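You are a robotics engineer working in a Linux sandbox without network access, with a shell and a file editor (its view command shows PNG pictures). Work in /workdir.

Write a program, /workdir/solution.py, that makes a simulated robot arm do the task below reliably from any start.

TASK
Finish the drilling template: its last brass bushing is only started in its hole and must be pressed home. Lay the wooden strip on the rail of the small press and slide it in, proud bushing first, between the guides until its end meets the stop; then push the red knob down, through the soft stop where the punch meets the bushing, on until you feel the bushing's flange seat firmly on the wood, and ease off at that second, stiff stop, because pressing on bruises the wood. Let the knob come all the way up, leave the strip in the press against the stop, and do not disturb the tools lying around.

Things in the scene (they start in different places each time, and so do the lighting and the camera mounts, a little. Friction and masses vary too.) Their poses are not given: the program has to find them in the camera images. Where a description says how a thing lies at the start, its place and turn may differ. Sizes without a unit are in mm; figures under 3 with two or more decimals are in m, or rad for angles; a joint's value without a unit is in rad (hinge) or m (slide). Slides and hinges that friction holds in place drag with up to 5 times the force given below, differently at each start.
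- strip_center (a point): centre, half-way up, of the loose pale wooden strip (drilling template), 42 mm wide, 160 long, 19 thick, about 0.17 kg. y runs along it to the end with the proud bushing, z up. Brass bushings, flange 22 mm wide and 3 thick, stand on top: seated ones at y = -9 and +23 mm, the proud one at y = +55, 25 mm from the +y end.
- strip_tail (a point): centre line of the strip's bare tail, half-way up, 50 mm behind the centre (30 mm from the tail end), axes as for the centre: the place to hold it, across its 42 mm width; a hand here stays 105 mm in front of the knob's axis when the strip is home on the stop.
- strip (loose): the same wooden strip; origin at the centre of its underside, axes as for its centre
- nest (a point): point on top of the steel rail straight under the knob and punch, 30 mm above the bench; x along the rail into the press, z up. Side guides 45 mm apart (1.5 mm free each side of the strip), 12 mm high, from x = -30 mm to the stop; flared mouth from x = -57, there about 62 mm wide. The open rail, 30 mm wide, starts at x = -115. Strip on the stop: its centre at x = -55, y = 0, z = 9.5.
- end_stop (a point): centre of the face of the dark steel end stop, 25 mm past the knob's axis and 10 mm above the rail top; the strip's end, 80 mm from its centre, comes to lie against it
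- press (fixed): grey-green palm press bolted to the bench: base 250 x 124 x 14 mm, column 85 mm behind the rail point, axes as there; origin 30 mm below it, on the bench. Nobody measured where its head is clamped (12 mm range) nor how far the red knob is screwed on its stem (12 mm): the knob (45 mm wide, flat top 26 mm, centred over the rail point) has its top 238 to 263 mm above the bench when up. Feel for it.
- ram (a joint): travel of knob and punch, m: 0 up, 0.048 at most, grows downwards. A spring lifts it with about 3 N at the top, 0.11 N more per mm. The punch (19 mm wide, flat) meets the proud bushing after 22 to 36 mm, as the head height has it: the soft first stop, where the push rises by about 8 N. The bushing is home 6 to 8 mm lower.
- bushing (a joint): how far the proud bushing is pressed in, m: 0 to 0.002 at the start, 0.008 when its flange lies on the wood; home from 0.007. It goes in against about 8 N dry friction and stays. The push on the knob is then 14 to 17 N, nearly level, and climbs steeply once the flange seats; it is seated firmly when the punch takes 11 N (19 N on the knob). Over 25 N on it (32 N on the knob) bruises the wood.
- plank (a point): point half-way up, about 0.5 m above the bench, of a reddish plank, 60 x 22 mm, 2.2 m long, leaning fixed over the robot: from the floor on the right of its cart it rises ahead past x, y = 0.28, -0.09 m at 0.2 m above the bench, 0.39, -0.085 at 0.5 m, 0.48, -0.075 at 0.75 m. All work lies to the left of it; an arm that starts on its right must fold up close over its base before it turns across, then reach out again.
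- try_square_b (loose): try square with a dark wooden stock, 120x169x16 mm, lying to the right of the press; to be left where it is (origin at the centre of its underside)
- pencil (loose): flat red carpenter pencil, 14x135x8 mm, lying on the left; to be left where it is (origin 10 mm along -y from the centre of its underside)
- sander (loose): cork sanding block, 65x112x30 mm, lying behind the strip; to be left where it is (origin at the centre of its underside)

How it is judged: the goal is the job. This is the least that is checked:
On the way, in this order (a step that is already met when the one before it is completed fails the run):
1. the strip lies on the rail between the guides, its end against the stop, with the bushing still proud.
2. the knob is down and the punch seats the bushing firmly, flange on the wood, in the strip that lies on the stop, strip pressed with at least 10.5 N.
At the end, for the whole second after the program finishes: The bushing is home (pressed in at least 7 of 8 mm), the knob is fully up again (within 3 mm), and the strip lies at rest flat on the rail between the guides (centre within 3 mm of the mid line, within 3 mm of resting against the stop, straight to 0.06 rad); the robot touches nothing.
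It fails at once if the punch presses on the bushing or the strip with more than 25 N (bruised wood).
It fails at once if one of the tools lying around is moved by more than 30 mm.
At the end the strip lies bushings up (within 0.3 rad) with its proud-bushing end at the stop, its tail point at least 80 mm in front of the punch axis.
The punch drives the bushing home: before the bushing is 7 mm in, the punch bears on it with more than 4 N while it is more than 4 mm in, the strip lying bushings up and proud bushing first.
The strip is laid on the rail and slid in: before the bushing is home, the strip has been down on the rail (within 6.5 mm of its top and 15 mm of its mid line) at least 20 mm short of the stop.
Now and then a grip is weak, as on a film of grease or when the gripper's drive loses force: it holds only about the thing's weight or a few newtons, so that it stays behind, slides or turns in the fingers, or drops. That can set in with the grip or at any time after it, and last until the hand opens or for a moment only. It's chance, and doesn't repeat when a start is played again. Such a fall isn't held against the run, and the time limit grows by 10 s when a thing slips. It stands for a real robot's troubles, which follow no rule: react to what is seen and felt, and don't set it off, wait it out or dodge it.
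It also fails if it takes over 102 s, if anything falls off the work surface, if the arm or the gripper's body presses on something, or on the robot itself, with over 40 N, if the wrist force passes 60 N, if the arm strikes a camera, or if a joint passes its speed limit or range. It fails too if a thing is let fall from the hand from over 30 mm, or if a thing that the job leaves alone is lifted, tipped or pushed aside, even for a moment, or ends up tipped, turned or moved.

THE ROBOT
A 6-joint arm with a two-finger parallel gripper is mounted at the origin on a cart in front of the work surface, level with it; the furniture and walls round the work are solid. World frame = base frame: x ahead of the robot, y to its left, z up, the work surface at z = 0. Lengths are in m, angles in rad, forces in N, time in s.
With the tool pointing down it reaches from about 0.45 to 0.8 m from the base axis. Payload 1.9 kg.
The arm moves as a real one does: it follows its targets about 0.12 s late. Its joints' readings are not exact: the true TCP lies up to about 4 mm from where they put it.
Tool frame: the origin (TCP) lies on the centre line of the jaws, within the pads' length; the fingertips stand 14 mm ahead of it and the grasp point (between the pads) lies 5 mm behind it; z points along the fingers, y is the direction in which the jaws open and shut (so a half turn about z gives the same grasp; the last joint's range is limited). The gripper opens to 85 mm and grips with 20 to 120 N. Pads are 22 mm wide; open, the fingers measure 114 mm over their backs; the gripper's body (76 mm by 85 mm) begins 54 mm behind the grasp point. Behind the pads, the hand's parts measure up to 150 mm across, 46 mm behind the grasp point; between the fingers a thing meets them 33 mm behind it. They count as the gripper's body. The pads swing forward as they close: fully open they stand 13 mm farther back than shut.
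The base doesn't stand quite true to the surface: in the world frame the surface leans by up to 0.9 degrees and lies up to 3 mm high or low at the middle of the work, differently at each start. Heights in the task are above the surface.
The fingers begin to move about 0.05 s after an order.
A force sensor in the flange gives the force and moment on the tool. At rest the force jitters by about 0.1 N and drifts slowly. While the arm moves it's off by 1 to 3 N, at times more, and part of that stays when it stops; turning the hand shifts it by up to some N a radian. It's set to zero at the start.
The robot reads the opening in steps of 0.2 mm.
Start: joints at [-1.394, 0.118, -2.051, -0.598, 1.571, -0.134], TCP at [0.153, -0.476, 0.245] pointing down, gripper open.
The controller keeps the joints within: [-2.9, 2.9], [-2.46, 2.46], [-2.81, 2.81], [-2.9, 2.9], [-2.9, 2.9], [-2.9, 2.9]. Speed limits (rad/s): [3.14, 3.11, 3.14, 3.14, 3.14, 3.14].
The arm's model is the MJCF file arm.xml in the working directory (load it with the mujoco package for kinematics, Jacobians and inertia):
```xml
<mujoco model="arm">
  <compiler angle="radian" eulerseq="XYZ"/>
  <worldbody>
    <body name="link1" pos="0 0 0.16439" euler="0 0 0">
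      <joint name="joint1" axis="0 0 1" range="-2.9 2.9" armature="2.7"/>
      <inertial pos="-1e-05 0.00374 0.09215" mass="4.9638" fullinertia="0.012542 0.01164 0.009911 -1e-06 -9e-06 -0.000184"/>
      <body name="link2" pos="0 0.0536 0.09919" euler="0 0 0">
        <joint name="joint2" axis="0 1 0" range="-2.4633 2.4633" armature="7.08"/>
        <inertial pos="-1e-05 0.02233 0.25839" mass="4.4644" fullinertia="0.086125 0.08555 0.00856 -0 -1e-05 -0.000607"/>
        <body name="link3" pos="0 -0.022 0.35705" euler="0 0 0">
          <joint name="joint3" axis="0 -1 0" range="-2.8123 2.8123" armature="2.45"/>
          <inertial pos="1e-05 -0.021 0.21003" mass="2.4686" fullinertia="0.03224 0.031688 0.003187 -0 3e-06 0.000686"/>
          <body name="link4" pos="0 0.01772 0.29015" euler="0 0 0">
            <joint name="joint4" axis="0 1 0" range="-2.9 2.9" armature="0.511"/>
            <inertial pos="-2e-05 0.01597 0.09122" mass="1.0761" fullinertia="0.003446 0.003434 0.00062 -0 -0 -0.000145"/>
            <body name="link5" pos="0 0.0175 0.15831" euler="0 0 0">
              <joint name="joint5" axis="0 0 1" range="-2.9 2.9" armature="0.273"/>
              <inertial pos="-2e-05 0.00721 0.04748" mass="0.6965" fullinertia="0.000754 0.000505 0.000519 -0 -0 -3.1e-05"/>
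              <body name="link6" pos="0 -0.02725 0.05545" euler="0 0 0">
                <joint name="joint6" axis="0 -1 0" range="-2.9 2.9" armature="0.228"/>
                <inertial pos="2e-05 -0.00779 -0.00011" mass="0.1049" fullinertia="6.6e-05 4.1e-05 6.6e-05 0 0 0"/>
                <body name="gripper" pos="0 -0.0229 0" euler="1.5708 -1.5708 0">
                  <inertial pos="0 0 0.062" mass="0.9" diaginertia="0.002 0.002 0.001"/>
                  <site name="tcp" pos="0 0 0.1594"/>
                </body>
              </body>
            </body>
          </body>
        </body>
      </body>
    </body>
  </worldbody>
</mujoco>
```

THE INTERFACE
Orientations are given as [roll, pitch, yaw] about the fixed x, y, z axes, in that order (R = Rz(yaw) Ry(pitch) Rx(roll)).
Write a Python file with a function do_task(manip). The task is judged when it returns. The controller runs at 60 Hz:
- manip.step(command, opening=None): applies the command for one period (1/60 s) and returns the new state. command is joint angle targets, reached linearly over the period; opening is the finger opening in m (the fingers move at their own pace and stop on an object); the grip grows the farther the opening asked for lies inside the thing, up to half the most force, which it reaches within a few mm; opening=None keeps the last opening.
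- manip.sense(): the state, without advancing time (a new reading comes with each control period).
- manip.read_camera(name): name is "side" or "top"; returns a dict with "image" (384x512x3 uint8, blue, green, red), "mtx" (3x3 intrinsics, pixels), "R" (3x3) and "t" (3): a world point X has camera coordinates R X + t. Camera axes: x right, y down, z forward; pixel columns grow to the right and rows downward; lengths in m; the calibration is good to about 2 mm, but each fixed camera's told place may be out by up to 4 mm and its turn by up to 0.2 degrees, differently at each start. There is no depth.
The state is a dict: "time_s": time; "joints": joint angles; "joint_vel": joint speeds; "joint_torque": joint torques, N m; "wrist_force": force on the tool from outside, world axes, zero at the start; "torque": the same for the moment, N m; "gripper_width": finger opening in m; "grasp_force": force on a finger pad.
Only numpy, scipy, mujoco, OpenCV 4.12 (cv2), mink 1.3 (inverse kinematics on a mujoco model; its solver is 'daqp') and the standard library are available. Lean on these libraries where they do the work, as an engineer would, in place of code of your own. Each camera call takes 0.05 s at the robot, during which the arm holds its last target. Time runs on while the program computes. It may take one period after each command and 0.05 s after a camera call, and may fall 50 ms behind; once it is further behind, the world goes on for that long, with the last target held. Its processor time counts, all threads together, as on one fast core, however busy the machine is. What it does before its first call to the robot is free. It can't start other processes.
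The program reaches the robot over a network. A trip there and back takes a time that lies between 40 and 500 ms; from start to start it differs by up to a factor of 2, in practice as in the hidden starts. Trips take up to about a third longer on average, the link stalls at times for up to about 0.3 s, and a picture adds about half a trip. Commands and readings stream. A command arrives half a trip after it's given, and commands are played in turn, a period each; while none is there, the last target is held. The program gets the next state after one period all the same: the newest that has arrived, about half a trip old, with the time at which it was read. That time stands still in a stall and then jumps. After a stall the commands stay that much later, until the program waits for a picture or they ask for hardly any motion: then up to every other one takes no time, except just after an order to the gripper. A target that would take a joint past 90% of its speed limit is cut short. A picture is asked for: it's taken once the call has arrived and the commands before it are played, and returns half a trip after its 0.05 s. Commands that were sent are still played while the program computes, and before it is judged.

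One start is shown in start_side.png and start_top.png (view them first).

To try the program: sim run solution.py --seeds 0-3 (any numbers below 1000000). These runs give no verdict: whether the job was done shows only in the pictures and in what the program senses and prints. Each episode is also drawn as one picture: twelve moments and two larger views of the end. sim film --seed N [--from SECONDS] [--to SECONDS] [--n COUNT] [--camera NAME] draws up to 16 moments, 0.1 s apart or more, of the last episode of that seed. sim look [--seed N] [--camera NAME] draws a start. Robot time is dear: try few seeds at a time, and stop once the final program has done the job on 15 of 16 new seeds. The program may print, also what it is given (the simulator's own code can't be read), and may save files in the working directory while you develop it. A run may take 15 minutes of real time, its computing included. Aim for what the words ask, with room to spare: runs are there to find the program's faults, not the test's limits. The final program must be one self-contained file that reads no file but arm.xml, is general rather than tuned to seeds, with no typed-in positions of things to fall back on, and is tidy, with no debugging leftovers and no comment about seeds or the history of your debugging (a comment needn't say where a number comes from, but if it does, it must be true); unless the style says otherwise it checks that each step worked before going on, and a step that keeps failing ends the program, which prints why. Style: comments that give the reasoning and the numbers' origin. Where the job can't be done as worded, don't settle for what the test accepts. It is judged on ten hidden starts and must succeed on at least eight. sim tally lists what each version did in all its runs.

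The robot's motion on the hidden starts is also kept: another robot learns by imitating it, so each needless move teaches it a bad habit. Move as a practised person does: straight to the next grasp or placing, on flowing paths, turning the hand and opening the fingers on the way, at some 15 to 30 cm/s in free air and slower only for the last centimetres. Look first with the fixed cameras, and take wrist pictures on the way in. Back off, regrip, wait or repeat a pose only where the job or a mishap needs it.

View /workdir/start_side.png

View /workdir/start_top.png

```bash
cd /workdir; ls -la; cat arm.xml | head -5; sim --help; sim run --help; sim look --help; sim film --help; nproc
```

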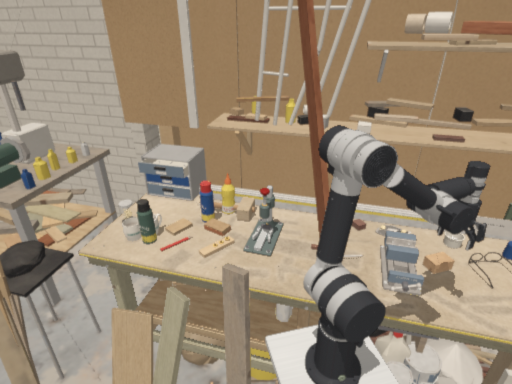

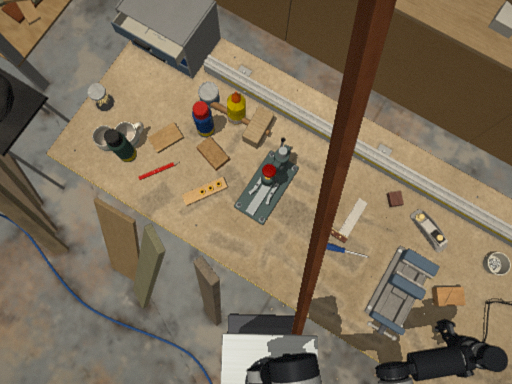

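```text
total 592
drwxr-xr-x  3 agent agent   4096 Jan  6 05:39 .
drwxr-xr-x 23 root  root    4096 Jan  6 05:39 ..
-rw-r--r--  1 agent agent   2075 Jan  1  1970 arm.xml
drwxr-xr-x  2 agent agent   4096 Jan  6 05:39 pics
-rw-r--r--  1 agent agent 247988 Jan  1  1970 start_side.png
-rw-r--r--  1 agent agent 337708 Jan  1  1970 start_top.png
<mujoco model="arm">
  <compiler angle="radian" eulerseq="XYZ"/>
  <worldbody>
    <body name="link1" pos="0 0 0.16439" euler="0 0 0">
      <joint name="joint1" axis="0 0 1" range="-2.9 2.9" armature="2.7"/>
usage: sim [-h] {run,look,film,tally} ...

positional arguments:
  {run,look,film,tally}

options:
  -h, --help            show this help message and exit
usage: sim run [-h] [--seeds SEEDS] [--film] program

positional arguments:
  program

options:
  -h, --help     show this help message and exit
  --seeds SEEDS
  --film
usage: sim look [-h] [--seed SEED] [--camera CAMERA]

options:
  -h, --help       show this help message and exit
  --seed SEED
  --camera CAMERA
usage: sim film [-h] [--seed SEED] [--from START] [--to STOP] [--n N]
                [--camera CAMERA]

options:
  -h, --help       show this help message and exit
  --seed SEED
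  --from START
  --to STOP
  --n N
  --camera CAMERA
4
```

```bash
cd /workdir; mkdir -p data; cat > cap.py <<'E'
import numpy as np, pickle, time, os
def do_task(manip):
    s=manip.sense()
    out={'s':s}
    for n in ['top','side','top','side']:
        c=manip.read_camera(n); out.setdefault(n,[]).append(c)
        print(n, manip.sense()['time_s'])
    k=len(os.listdir('data'))
    pickle.dump(out,open('data/c%d_%d.pkl'%(k,os.getpid()),'wb'))
    print(k,s)
    for n in ['top','side']:
        c=out[n][0]; print(c['mtx'],c['R'],-c['R'].T@c['t'])
E
sim run cap.py --seeds 0-3; ls data pics; sim look --seed 5; sim tally
```

```text
seed 0: ran (1.97 s)
  peaks (forces smoothed over 0.04 s; joint_speed as a share of its limit): {'wrist_N': 0.02, 'joint_speed': 0.0}
  printed:
    top 0.125
    side 0.2667
    top 0.4667
    side 0.6333
    0 {'time_s': 0.0, 'joints': array([-1.39400126,  0.11820036, -2.05138175, -0.59755871,  1.5707998 ,
           -0.13401085]), 'joint_vel': array([ 0.00043073, -0.00016654, -0.00094676, -0.00063948, -0.00086151,
           -0.00014734]), 'joint_torque': array([-5.98316037e-02, -2.51440313e+01,  1.51793219e+01, -4.39645212e+00,
            2.34508481e-04,  1.84489057e-03]), 'wrist_force': array([0., 0., 0.]), 'torque': array([-3.33708784e-05, -4.69538920e-04,  2.84028976e-04]), 'grasp_force': 0.0, 'gripper_width': 0.085456}
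    [[448.72580336   0.         250.33550067]
     [  0.         448.72580336 186.8268476 ]
     [  0.           0.           1.        ]] [[-0.00302041 -0.99997011 -0.00711731]
     [-0.97841124  0.00442592 -0.20662006]
     [ 0.20664539  0.00633958 -0.97839537]] [0.33388226 0.08114764 1.57485641]
    [[336.204149     0.         251.63820742]
     [  0.         336.204149   190.26965479]
     [  0.           0.           1.        ]] [[-0.27100286 -0.96225159 -0.02508643]
     [-0.43918115  0.14679536 -0.88632445]
     [ 0.85654969 -0.22917897 -0.46238472]] [-0.55129923  0.36386042  0.9032203 ]
seed 1: ran (2.23 s)
  peaks (forces smoothed over 0.04 s; joint_speed as a share of its limit): {'wrist_N': 0.02, 'joint_speed': 0.0}
  printed:
    top 0.1667
    side 0.4083
    top 0.625
    side 0.875
    3 {'time_s': 0.0, 'joints': array([-1.39400866,  0.11821085, -2.05138728, -0.59756397,  1.57079792,
           -0.13399731]), 'joint_vel': array([-0.0001067 ,  0.00024747, -0.00080904,  0.00023715,  0.00073757,
            0.00033775]), 'joint_torque': array([ 2.34814371e-01, -1.87265007e+01,  1.51249098e+01, -4.38974664e+00,
            1.72614454e-02,  4.14922139e-03]), 'wrist_force': array([0., 0., 0.]), 'torque': array([0.00544222, 0.00362794, 0.00205069]), 'grasp_force': 0.0, 'gripper_width': 0.085456}
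    [[448.72580336   0.         250.33550067]
     [  0.         448.72580336 186.8268476 ]
     [  0.           0.           1.        ]] [[-0.0190091  -0.99980323  0.00567142]
     [-0.98517797  0.01776322 -0.17061313]
     [ 0.17047881 -0.00883056 -0.98532177]] [0.35523118 0.08414004 1.57209151]
    [[336.204149     0.         251.63820742]
     [  0.         336.204149   190.26965479]
     [  0.           0.           1.        ]] [[-0.28113188 -0.95966405 -0.00312835]
     [-0.47451911  0.14184149 -0.86874197]
     [ 0.83414416 -0.2427466  -0.49525509]] [-0.52247929  0.37735137  0.93435357]
seed 2: ran (2.13 s)
  peaks (forces smoothed over 0.04 s; joint_speed as a share of its limit): {'wrist_N': 0.02, 'joint_speed': 0.0}
  printed:
    top 0.1583
    side 0.3583
    top 0.5583
    side 0.775
    1 {'time_s': 0.0, 'joints': array([-1.39398695,  0.1182041 , -2.0513773 , -0.59755899,  1.57079634,
           -0.13399367]), 'joint_vel': array([-0.00013672, -0.00012511, -0.00036189,  0.00010595,  0.00056737,
           -0.00084103]), 'joint_torque': array([-1.28444465e-01, -2.51075875e+01,  1.83993908e+01, -4.39787632e+00,
           -2.26114367e-03, -3.15110384e-03]), 'wrist_force': array([0., 0., 0.]), 'torque': array([-8.35442988e-05,  7.90636113e-04,  5.96213516e-04]), 'grasp_force': 0.0, 'gripper_width': 0.085456}
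    [[448.72580336   0.         250.33550067]
     [  0.         448.72580336 186.8268476 ]
     [  0.           0.           1.        ]] [[-0.02409781 -0.99955342 -0.01767052]
     [-0.97877701  0.0271877  -0.20311672]
     [ 0.20350643  0.01240083 -0.97899507]] [0.31603068 0.05968088 1.59434328]
    [[336.204149     0.         251.63820742]
     [  0.         336.204149   190.26965479]
     [  0.           0.           1.        ]] [[-0.2505568  -0.96754635 -0.0327927 ]
     [-0.44342421  0.14480888 -0.8845368 ]
     [ 0.86057903 -0.20708563 -0.46531632]] [-0.53189614  0.36078105  0.91493849]
seed 3: ran (2.29 s)
  peaks (forces smoothed over 0.04 s; joint_speed as a share of its limit): {'wrist_N': 0.01, 'joint_speed': 0.0}
  printed:
    top 0.175
    side 0.4417
    top 0.6917
    side 0.9333
    2 {'time_s': 0.0, 'joints': array([-1.39398501,  0.11820943, -2.05138244, -0.59756033,  1.57081125,
           -0.13399997]), 'joint_vel': array([-0.0002926 ,  0.00029333,  0.00010974,  0.00039453, -0.00021006,
           -0.00047796]), 'joint_torque': array([-2.92840315e-01, -1.87303191e+01,  1.83342566e+01, -4.38520329e+00,
           -1.00220247e-02, -7.05707355e-04]), 'wrist_force': array([0., 0., 0.]), 'torque': array([-0.00428436,  0.00067105,  0.00326608]), 'grasp_force': 0.0, 'gripper_width': 0.085456}
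    [[448.72580336   0.         250.33550067]
     [  0.         448.72580336 186.8268476 ]
     [  0.           0.           1.        ]] [[-0.01223277 -0.99986706 -0.01078092]
     [-0.97884418  0.01417642 -0.20411543]
     [ 0.20424113  0.00805595 -0.97888746]] [0.31207673 0.06887278 1.58466538]
    [[336.204149     0.         251.63820742]
     [  0.         336.204149   190.26965479]
     [  0.           0.           1.        ]] [[-0.22405086 -0.97436673  0.02026527]
     [-0.45224256  0.08552646 -0.88778482]
     [ 0.86329478 -0.20807377 -0.45981238]] [-0.56531088  0.36305733  0.89353812]
4 run
data:
c0_877.pkl
c1_878.pkl
c2_881.pkl
c3_876.pkl

pics:
picture: /workdir/pics/look_1.png
version 1, cap.py: 4 runs, on seeds 0-3; peak wrist force 0 N, highest fall 0 mm, largest shift of a thing to be left alone 0 mm
The program as it stands hasn't run.
```

```bash
cd /workdir; cat > v.py <<'E'
import pickle,glob,cv2,numpy as np
rows=[]
for f in sorted(glob.glob('data/c*.pkl')):
    d=pickle.load(open(f,'rb'))
    a=d['top'][0]['image'][110:260,150:330]; b=d['side'][0]['image'][165:280,170:308]
    rows.append(np.hstack([cv2.resize(a,(900,750),interpolation=cv2.INTER_CUBIC),cv2.resize(b,(900,750),interpolation=cv2.INTER_CUBIC)]))
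    print(np.std(d['top'][0]['image'].astype(float)-d['top'][1]['image']), np.abs(d['top'][0]['R']-d['top'][1]['R']).max())
cv2.imwrite('a.png',np.vstack(rows[:2]));cv2.imwrite('b.png',np.vstack(rows[2:]))
E
python3 v.py; python3 -c "import matplotlib"
```

View /workdir/a.png

View /workdir/b.png

View /workdir/pics/look_1.png

```text
2.7284259203327883 0.0
2.7797233917411677 0.0
2.8010578519189533 0.0
2.876644825507 0.0
Traceback (most recent call last):
  File "<string>", line 1, in <module>
    import matplotlib
ModuleNotFoundError: No module named 'matplotlib'
```

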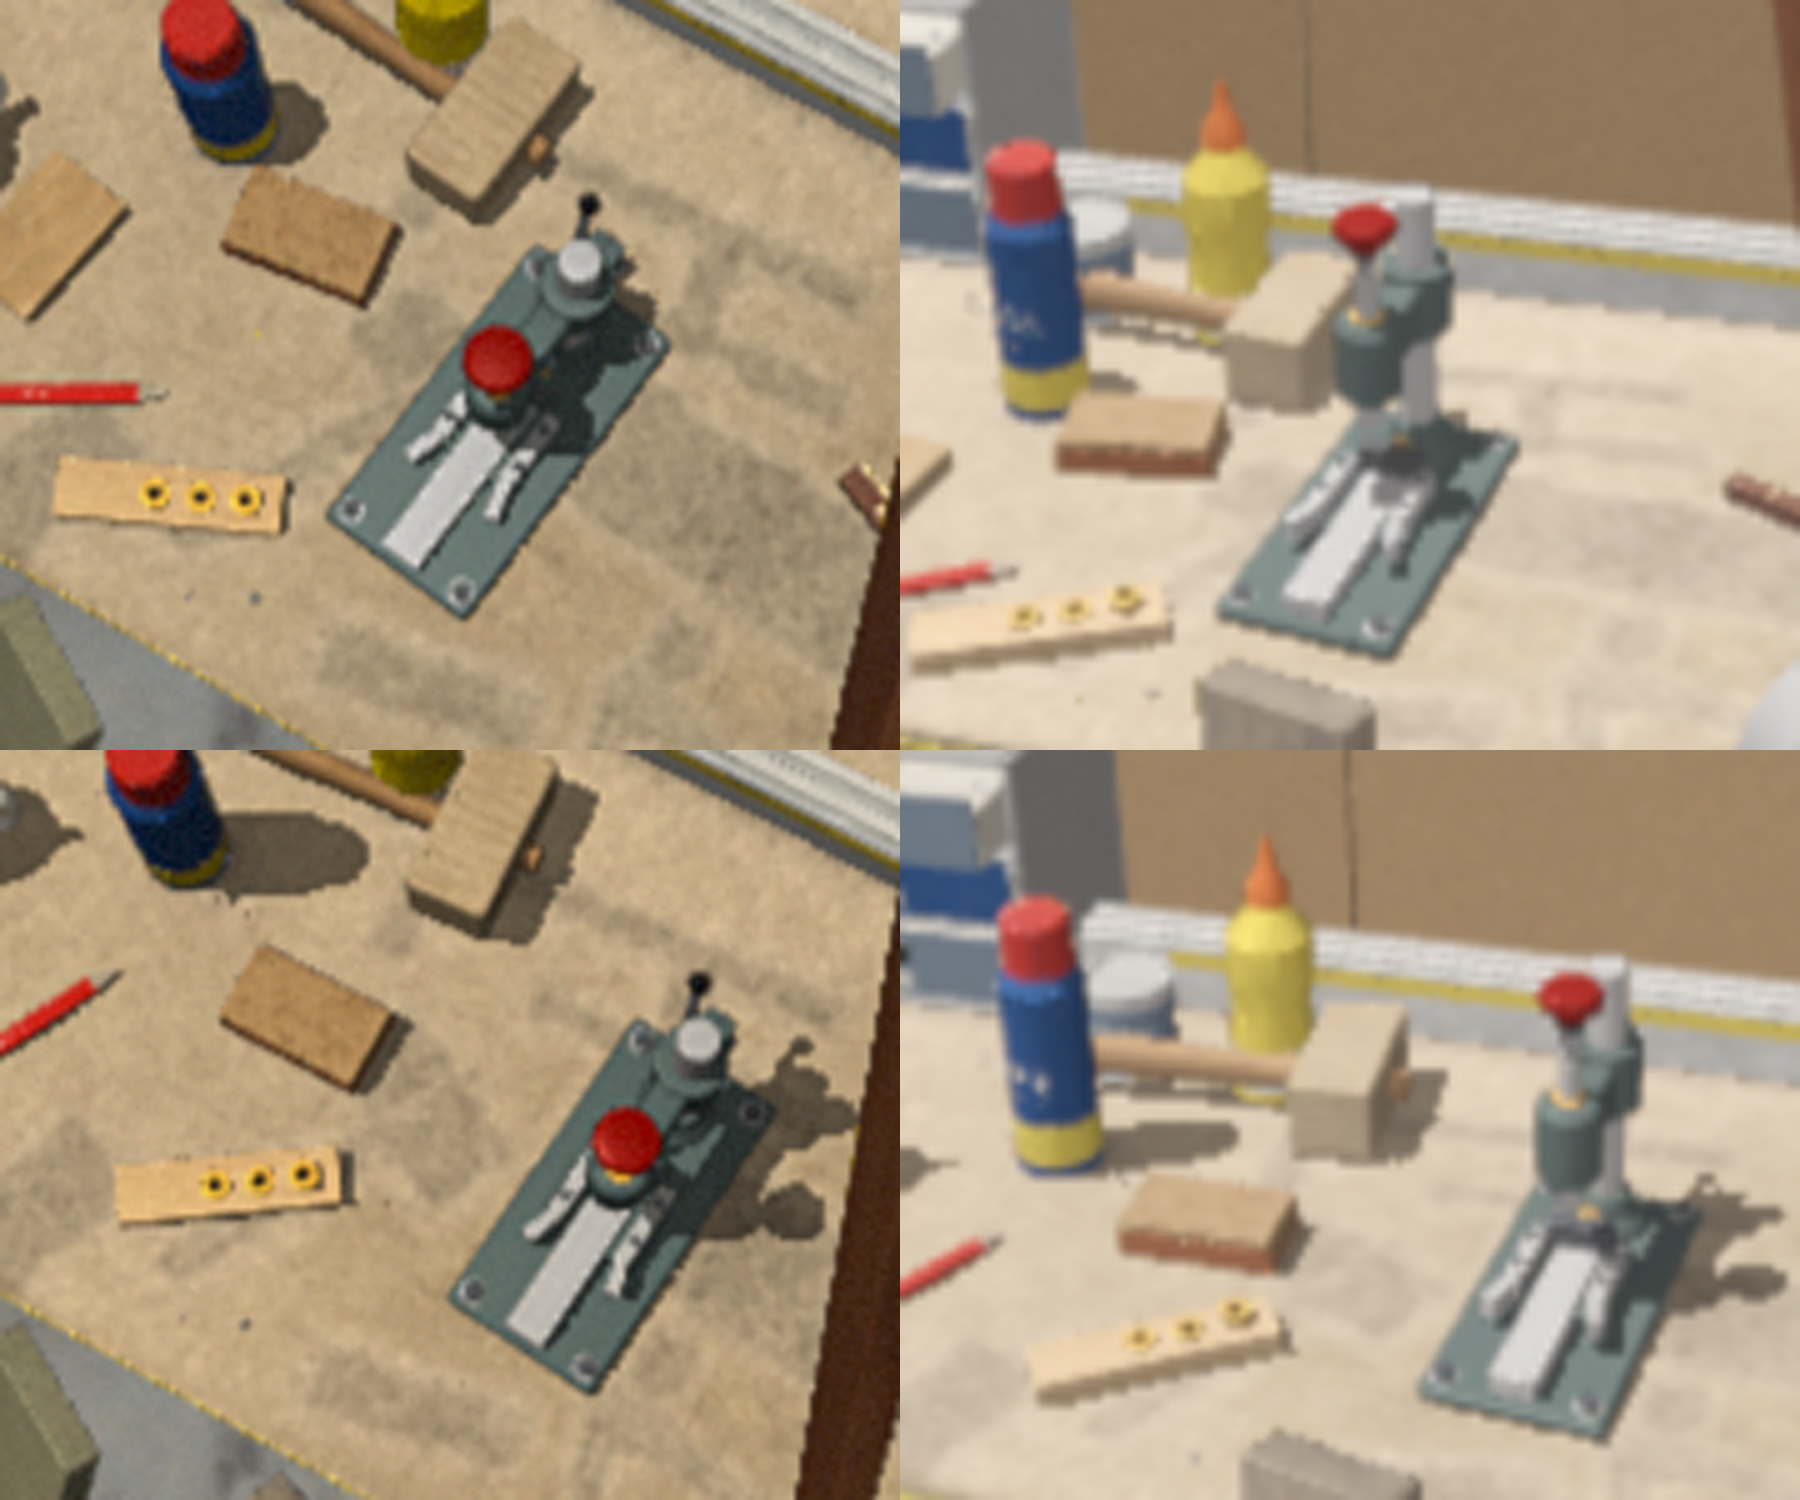

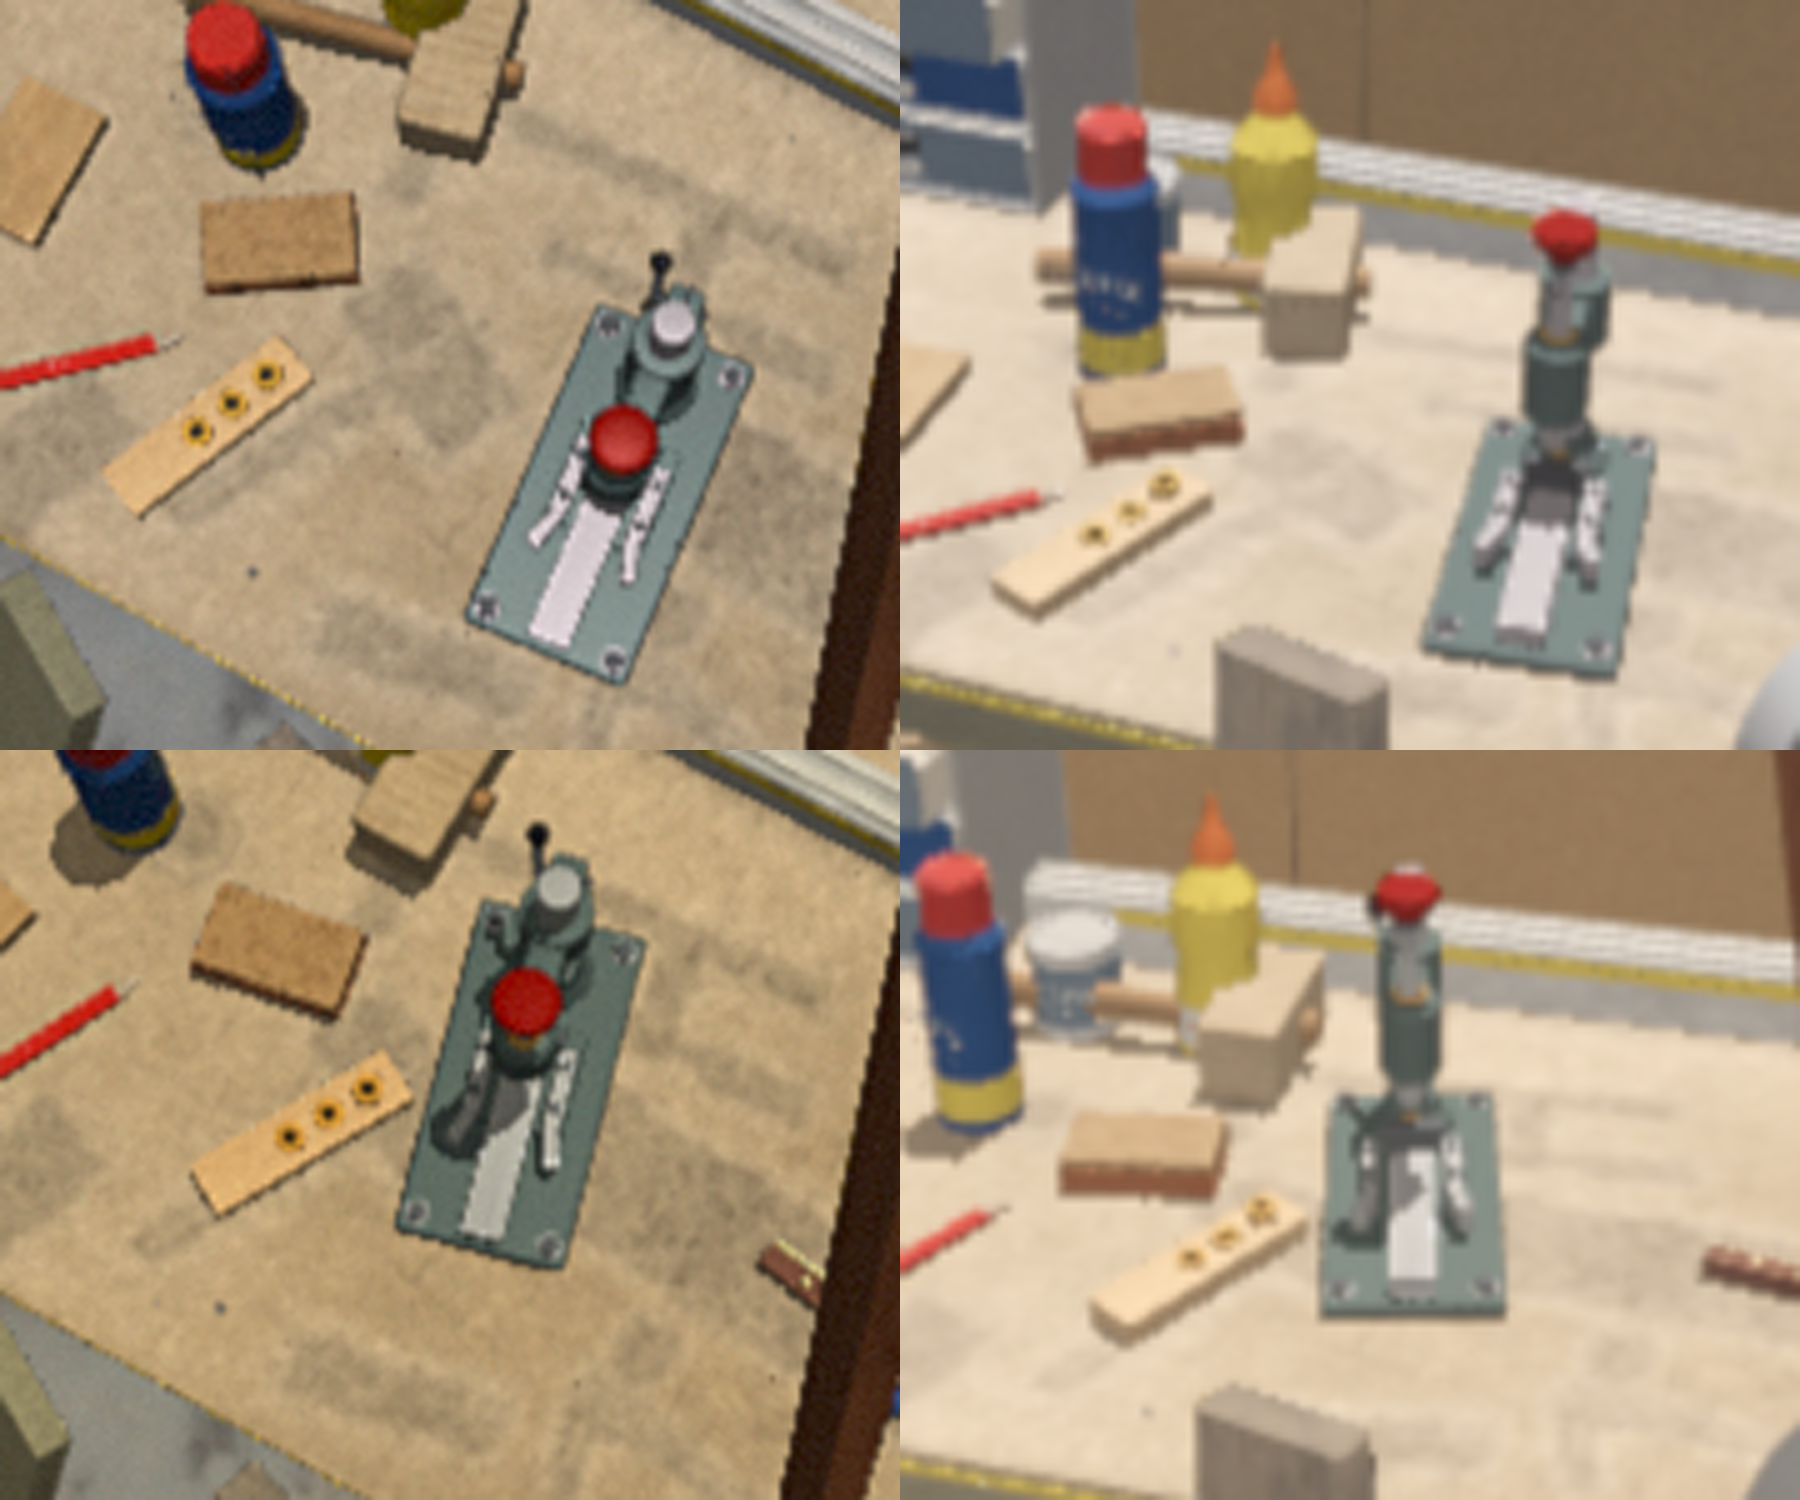

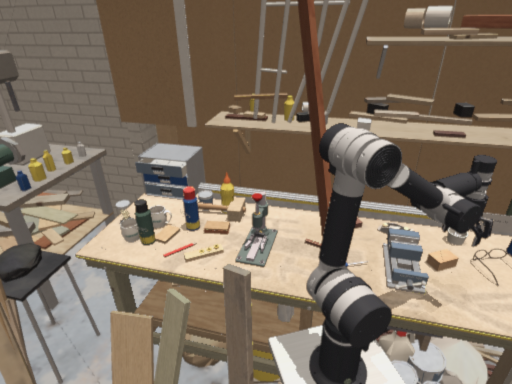

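```bash
cd /workdir; cat > g.py <<'E'
import pickle,glob,cv2,numpy as np
np.set_printoptions(precision=4,suppress=True)
def P(c): return c['mtx']@np.c_[c['R'],c['t']]
def tri(a,b,pa,pb):
    X=cv2.triangulatePoints(P(a),P(b),np.array(pa,float).reshape(2,1),np.array(pb,float).reshape(2,1)); X=X[:,0]/X[3,0]
    e=[(P(c)@X)[:2]/(P(c)@X)[2]-p for c,p in((a,pa),(b,pb))]
    return X[:3],np.array(e).ravel()
def blobs(c):
    i=c['image'].astype(float); m=((i[...,2]>2.2*i[...,1])&(i[...,2]>90)).astype(np.uint8)
    n,l,s,ce=cv2.connectedComponentsWithStats(m); return [ce[k] for k in range(1,n) if 30<s[k,4]<400]
out=[];full=[]
for f in sorted(glob.glob('data/c*.pkl')):
    d=pickle.load(open(f,'rb')); a,b=d['top'][0],d['side'][0]
    for pa in blobs(a):
        for pb in blobs(b):
            X,e=tri(a,b,pa,pb)
            if np.abs(e).max()<2: print(f,X,e)
    ims=[]
    for c in (a,b):
        H=P(c)@np.array([[0,-.001,.9*0+0],[0,0,0],[0,0,0],[0,0,0]]) 
        M=np.array([[0,-.001,.9],[-.001,0,.5],[0,0,.014],[0,0,1]])
        ims.append(cv2.warpPerspective(c['image'],P(c)@M,(700,700),flags=cv2.INTER_CUBIC|cv2.WARP_INVERSE_MAP))
    out.append(ims[0]); 
    full.append(np.hstack([cv2.resize(c['image'],None,fx=2,fy=2,interpolation=cv2.INTER_CUBIC) for c in (a,b)]))
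    for c,im in((a,full[-1][:,:1024]),(b,full[-1][:,1024:])):
        for X in [(.28,-.09,.2),(.39,-.085,.5),(.48,-.075,.75)]:
            p=P(c)@np.r_[X,1]; p=p[:2]/p[2]*2+.5
            full[-1]=cv2.circle(full[-1],(int(p[0])+(1024 if c is b else 0),int(p[1])),4,(0,255,0),-1)
cv2.imwrite('a.png',np.vstack([np.hstack(out[:2]),np.hstack(out[2:])]))
cv2.imwrite('b.png',np.vstack(full[:2]));cv2.imwrite('c.png',np.vstack(full[2:]))
E
python3 g.py
```

View /workdir/a.png

View /workdir/b.png

View /workdir/c.png

```text
data/c0_877.pkl [0.8747 0.291  0.1689] [ 0.3819  0.0748 -0.4858 -0.0539]
data/c0_877.pkl [0.6354 0.0938 0.2277] [ 0.0401  0.0109 -0.055  -0.0017]
data/c1_878.pkl [0.8787 0.3137 0.1796] [ 0.0801  0.0143 -0.1035 -0.0145]
data/c1_878.pkl [0.5937 0.0027 0.2356] [-0.5107 -0.1533  0.7248  0.0155]
data/c2_881.pkl [0.8418 0.2618 0.1812] [ 0.1988  0.0394 -0.2532 -0.044 ]
data/c2_881.pkl [0.559  0.0082 0.2395] [-0.0993 -0.0302  0.1403  0.0098]
data/c3_876.pkl [0.8815 0.3319 0.1757] [ 1.4025  0.2597 -1.774  -0.2643]
data/c3_876.pkl [0.6657 0.0548 0.2497] [ 0.7025  0.2014 -0.9391 -0.0426]
data/c3_876.pkl [0.6316 0.3379 0.3101] [ 0.8825  0.1642 -1.1934 -0.174 ]
```

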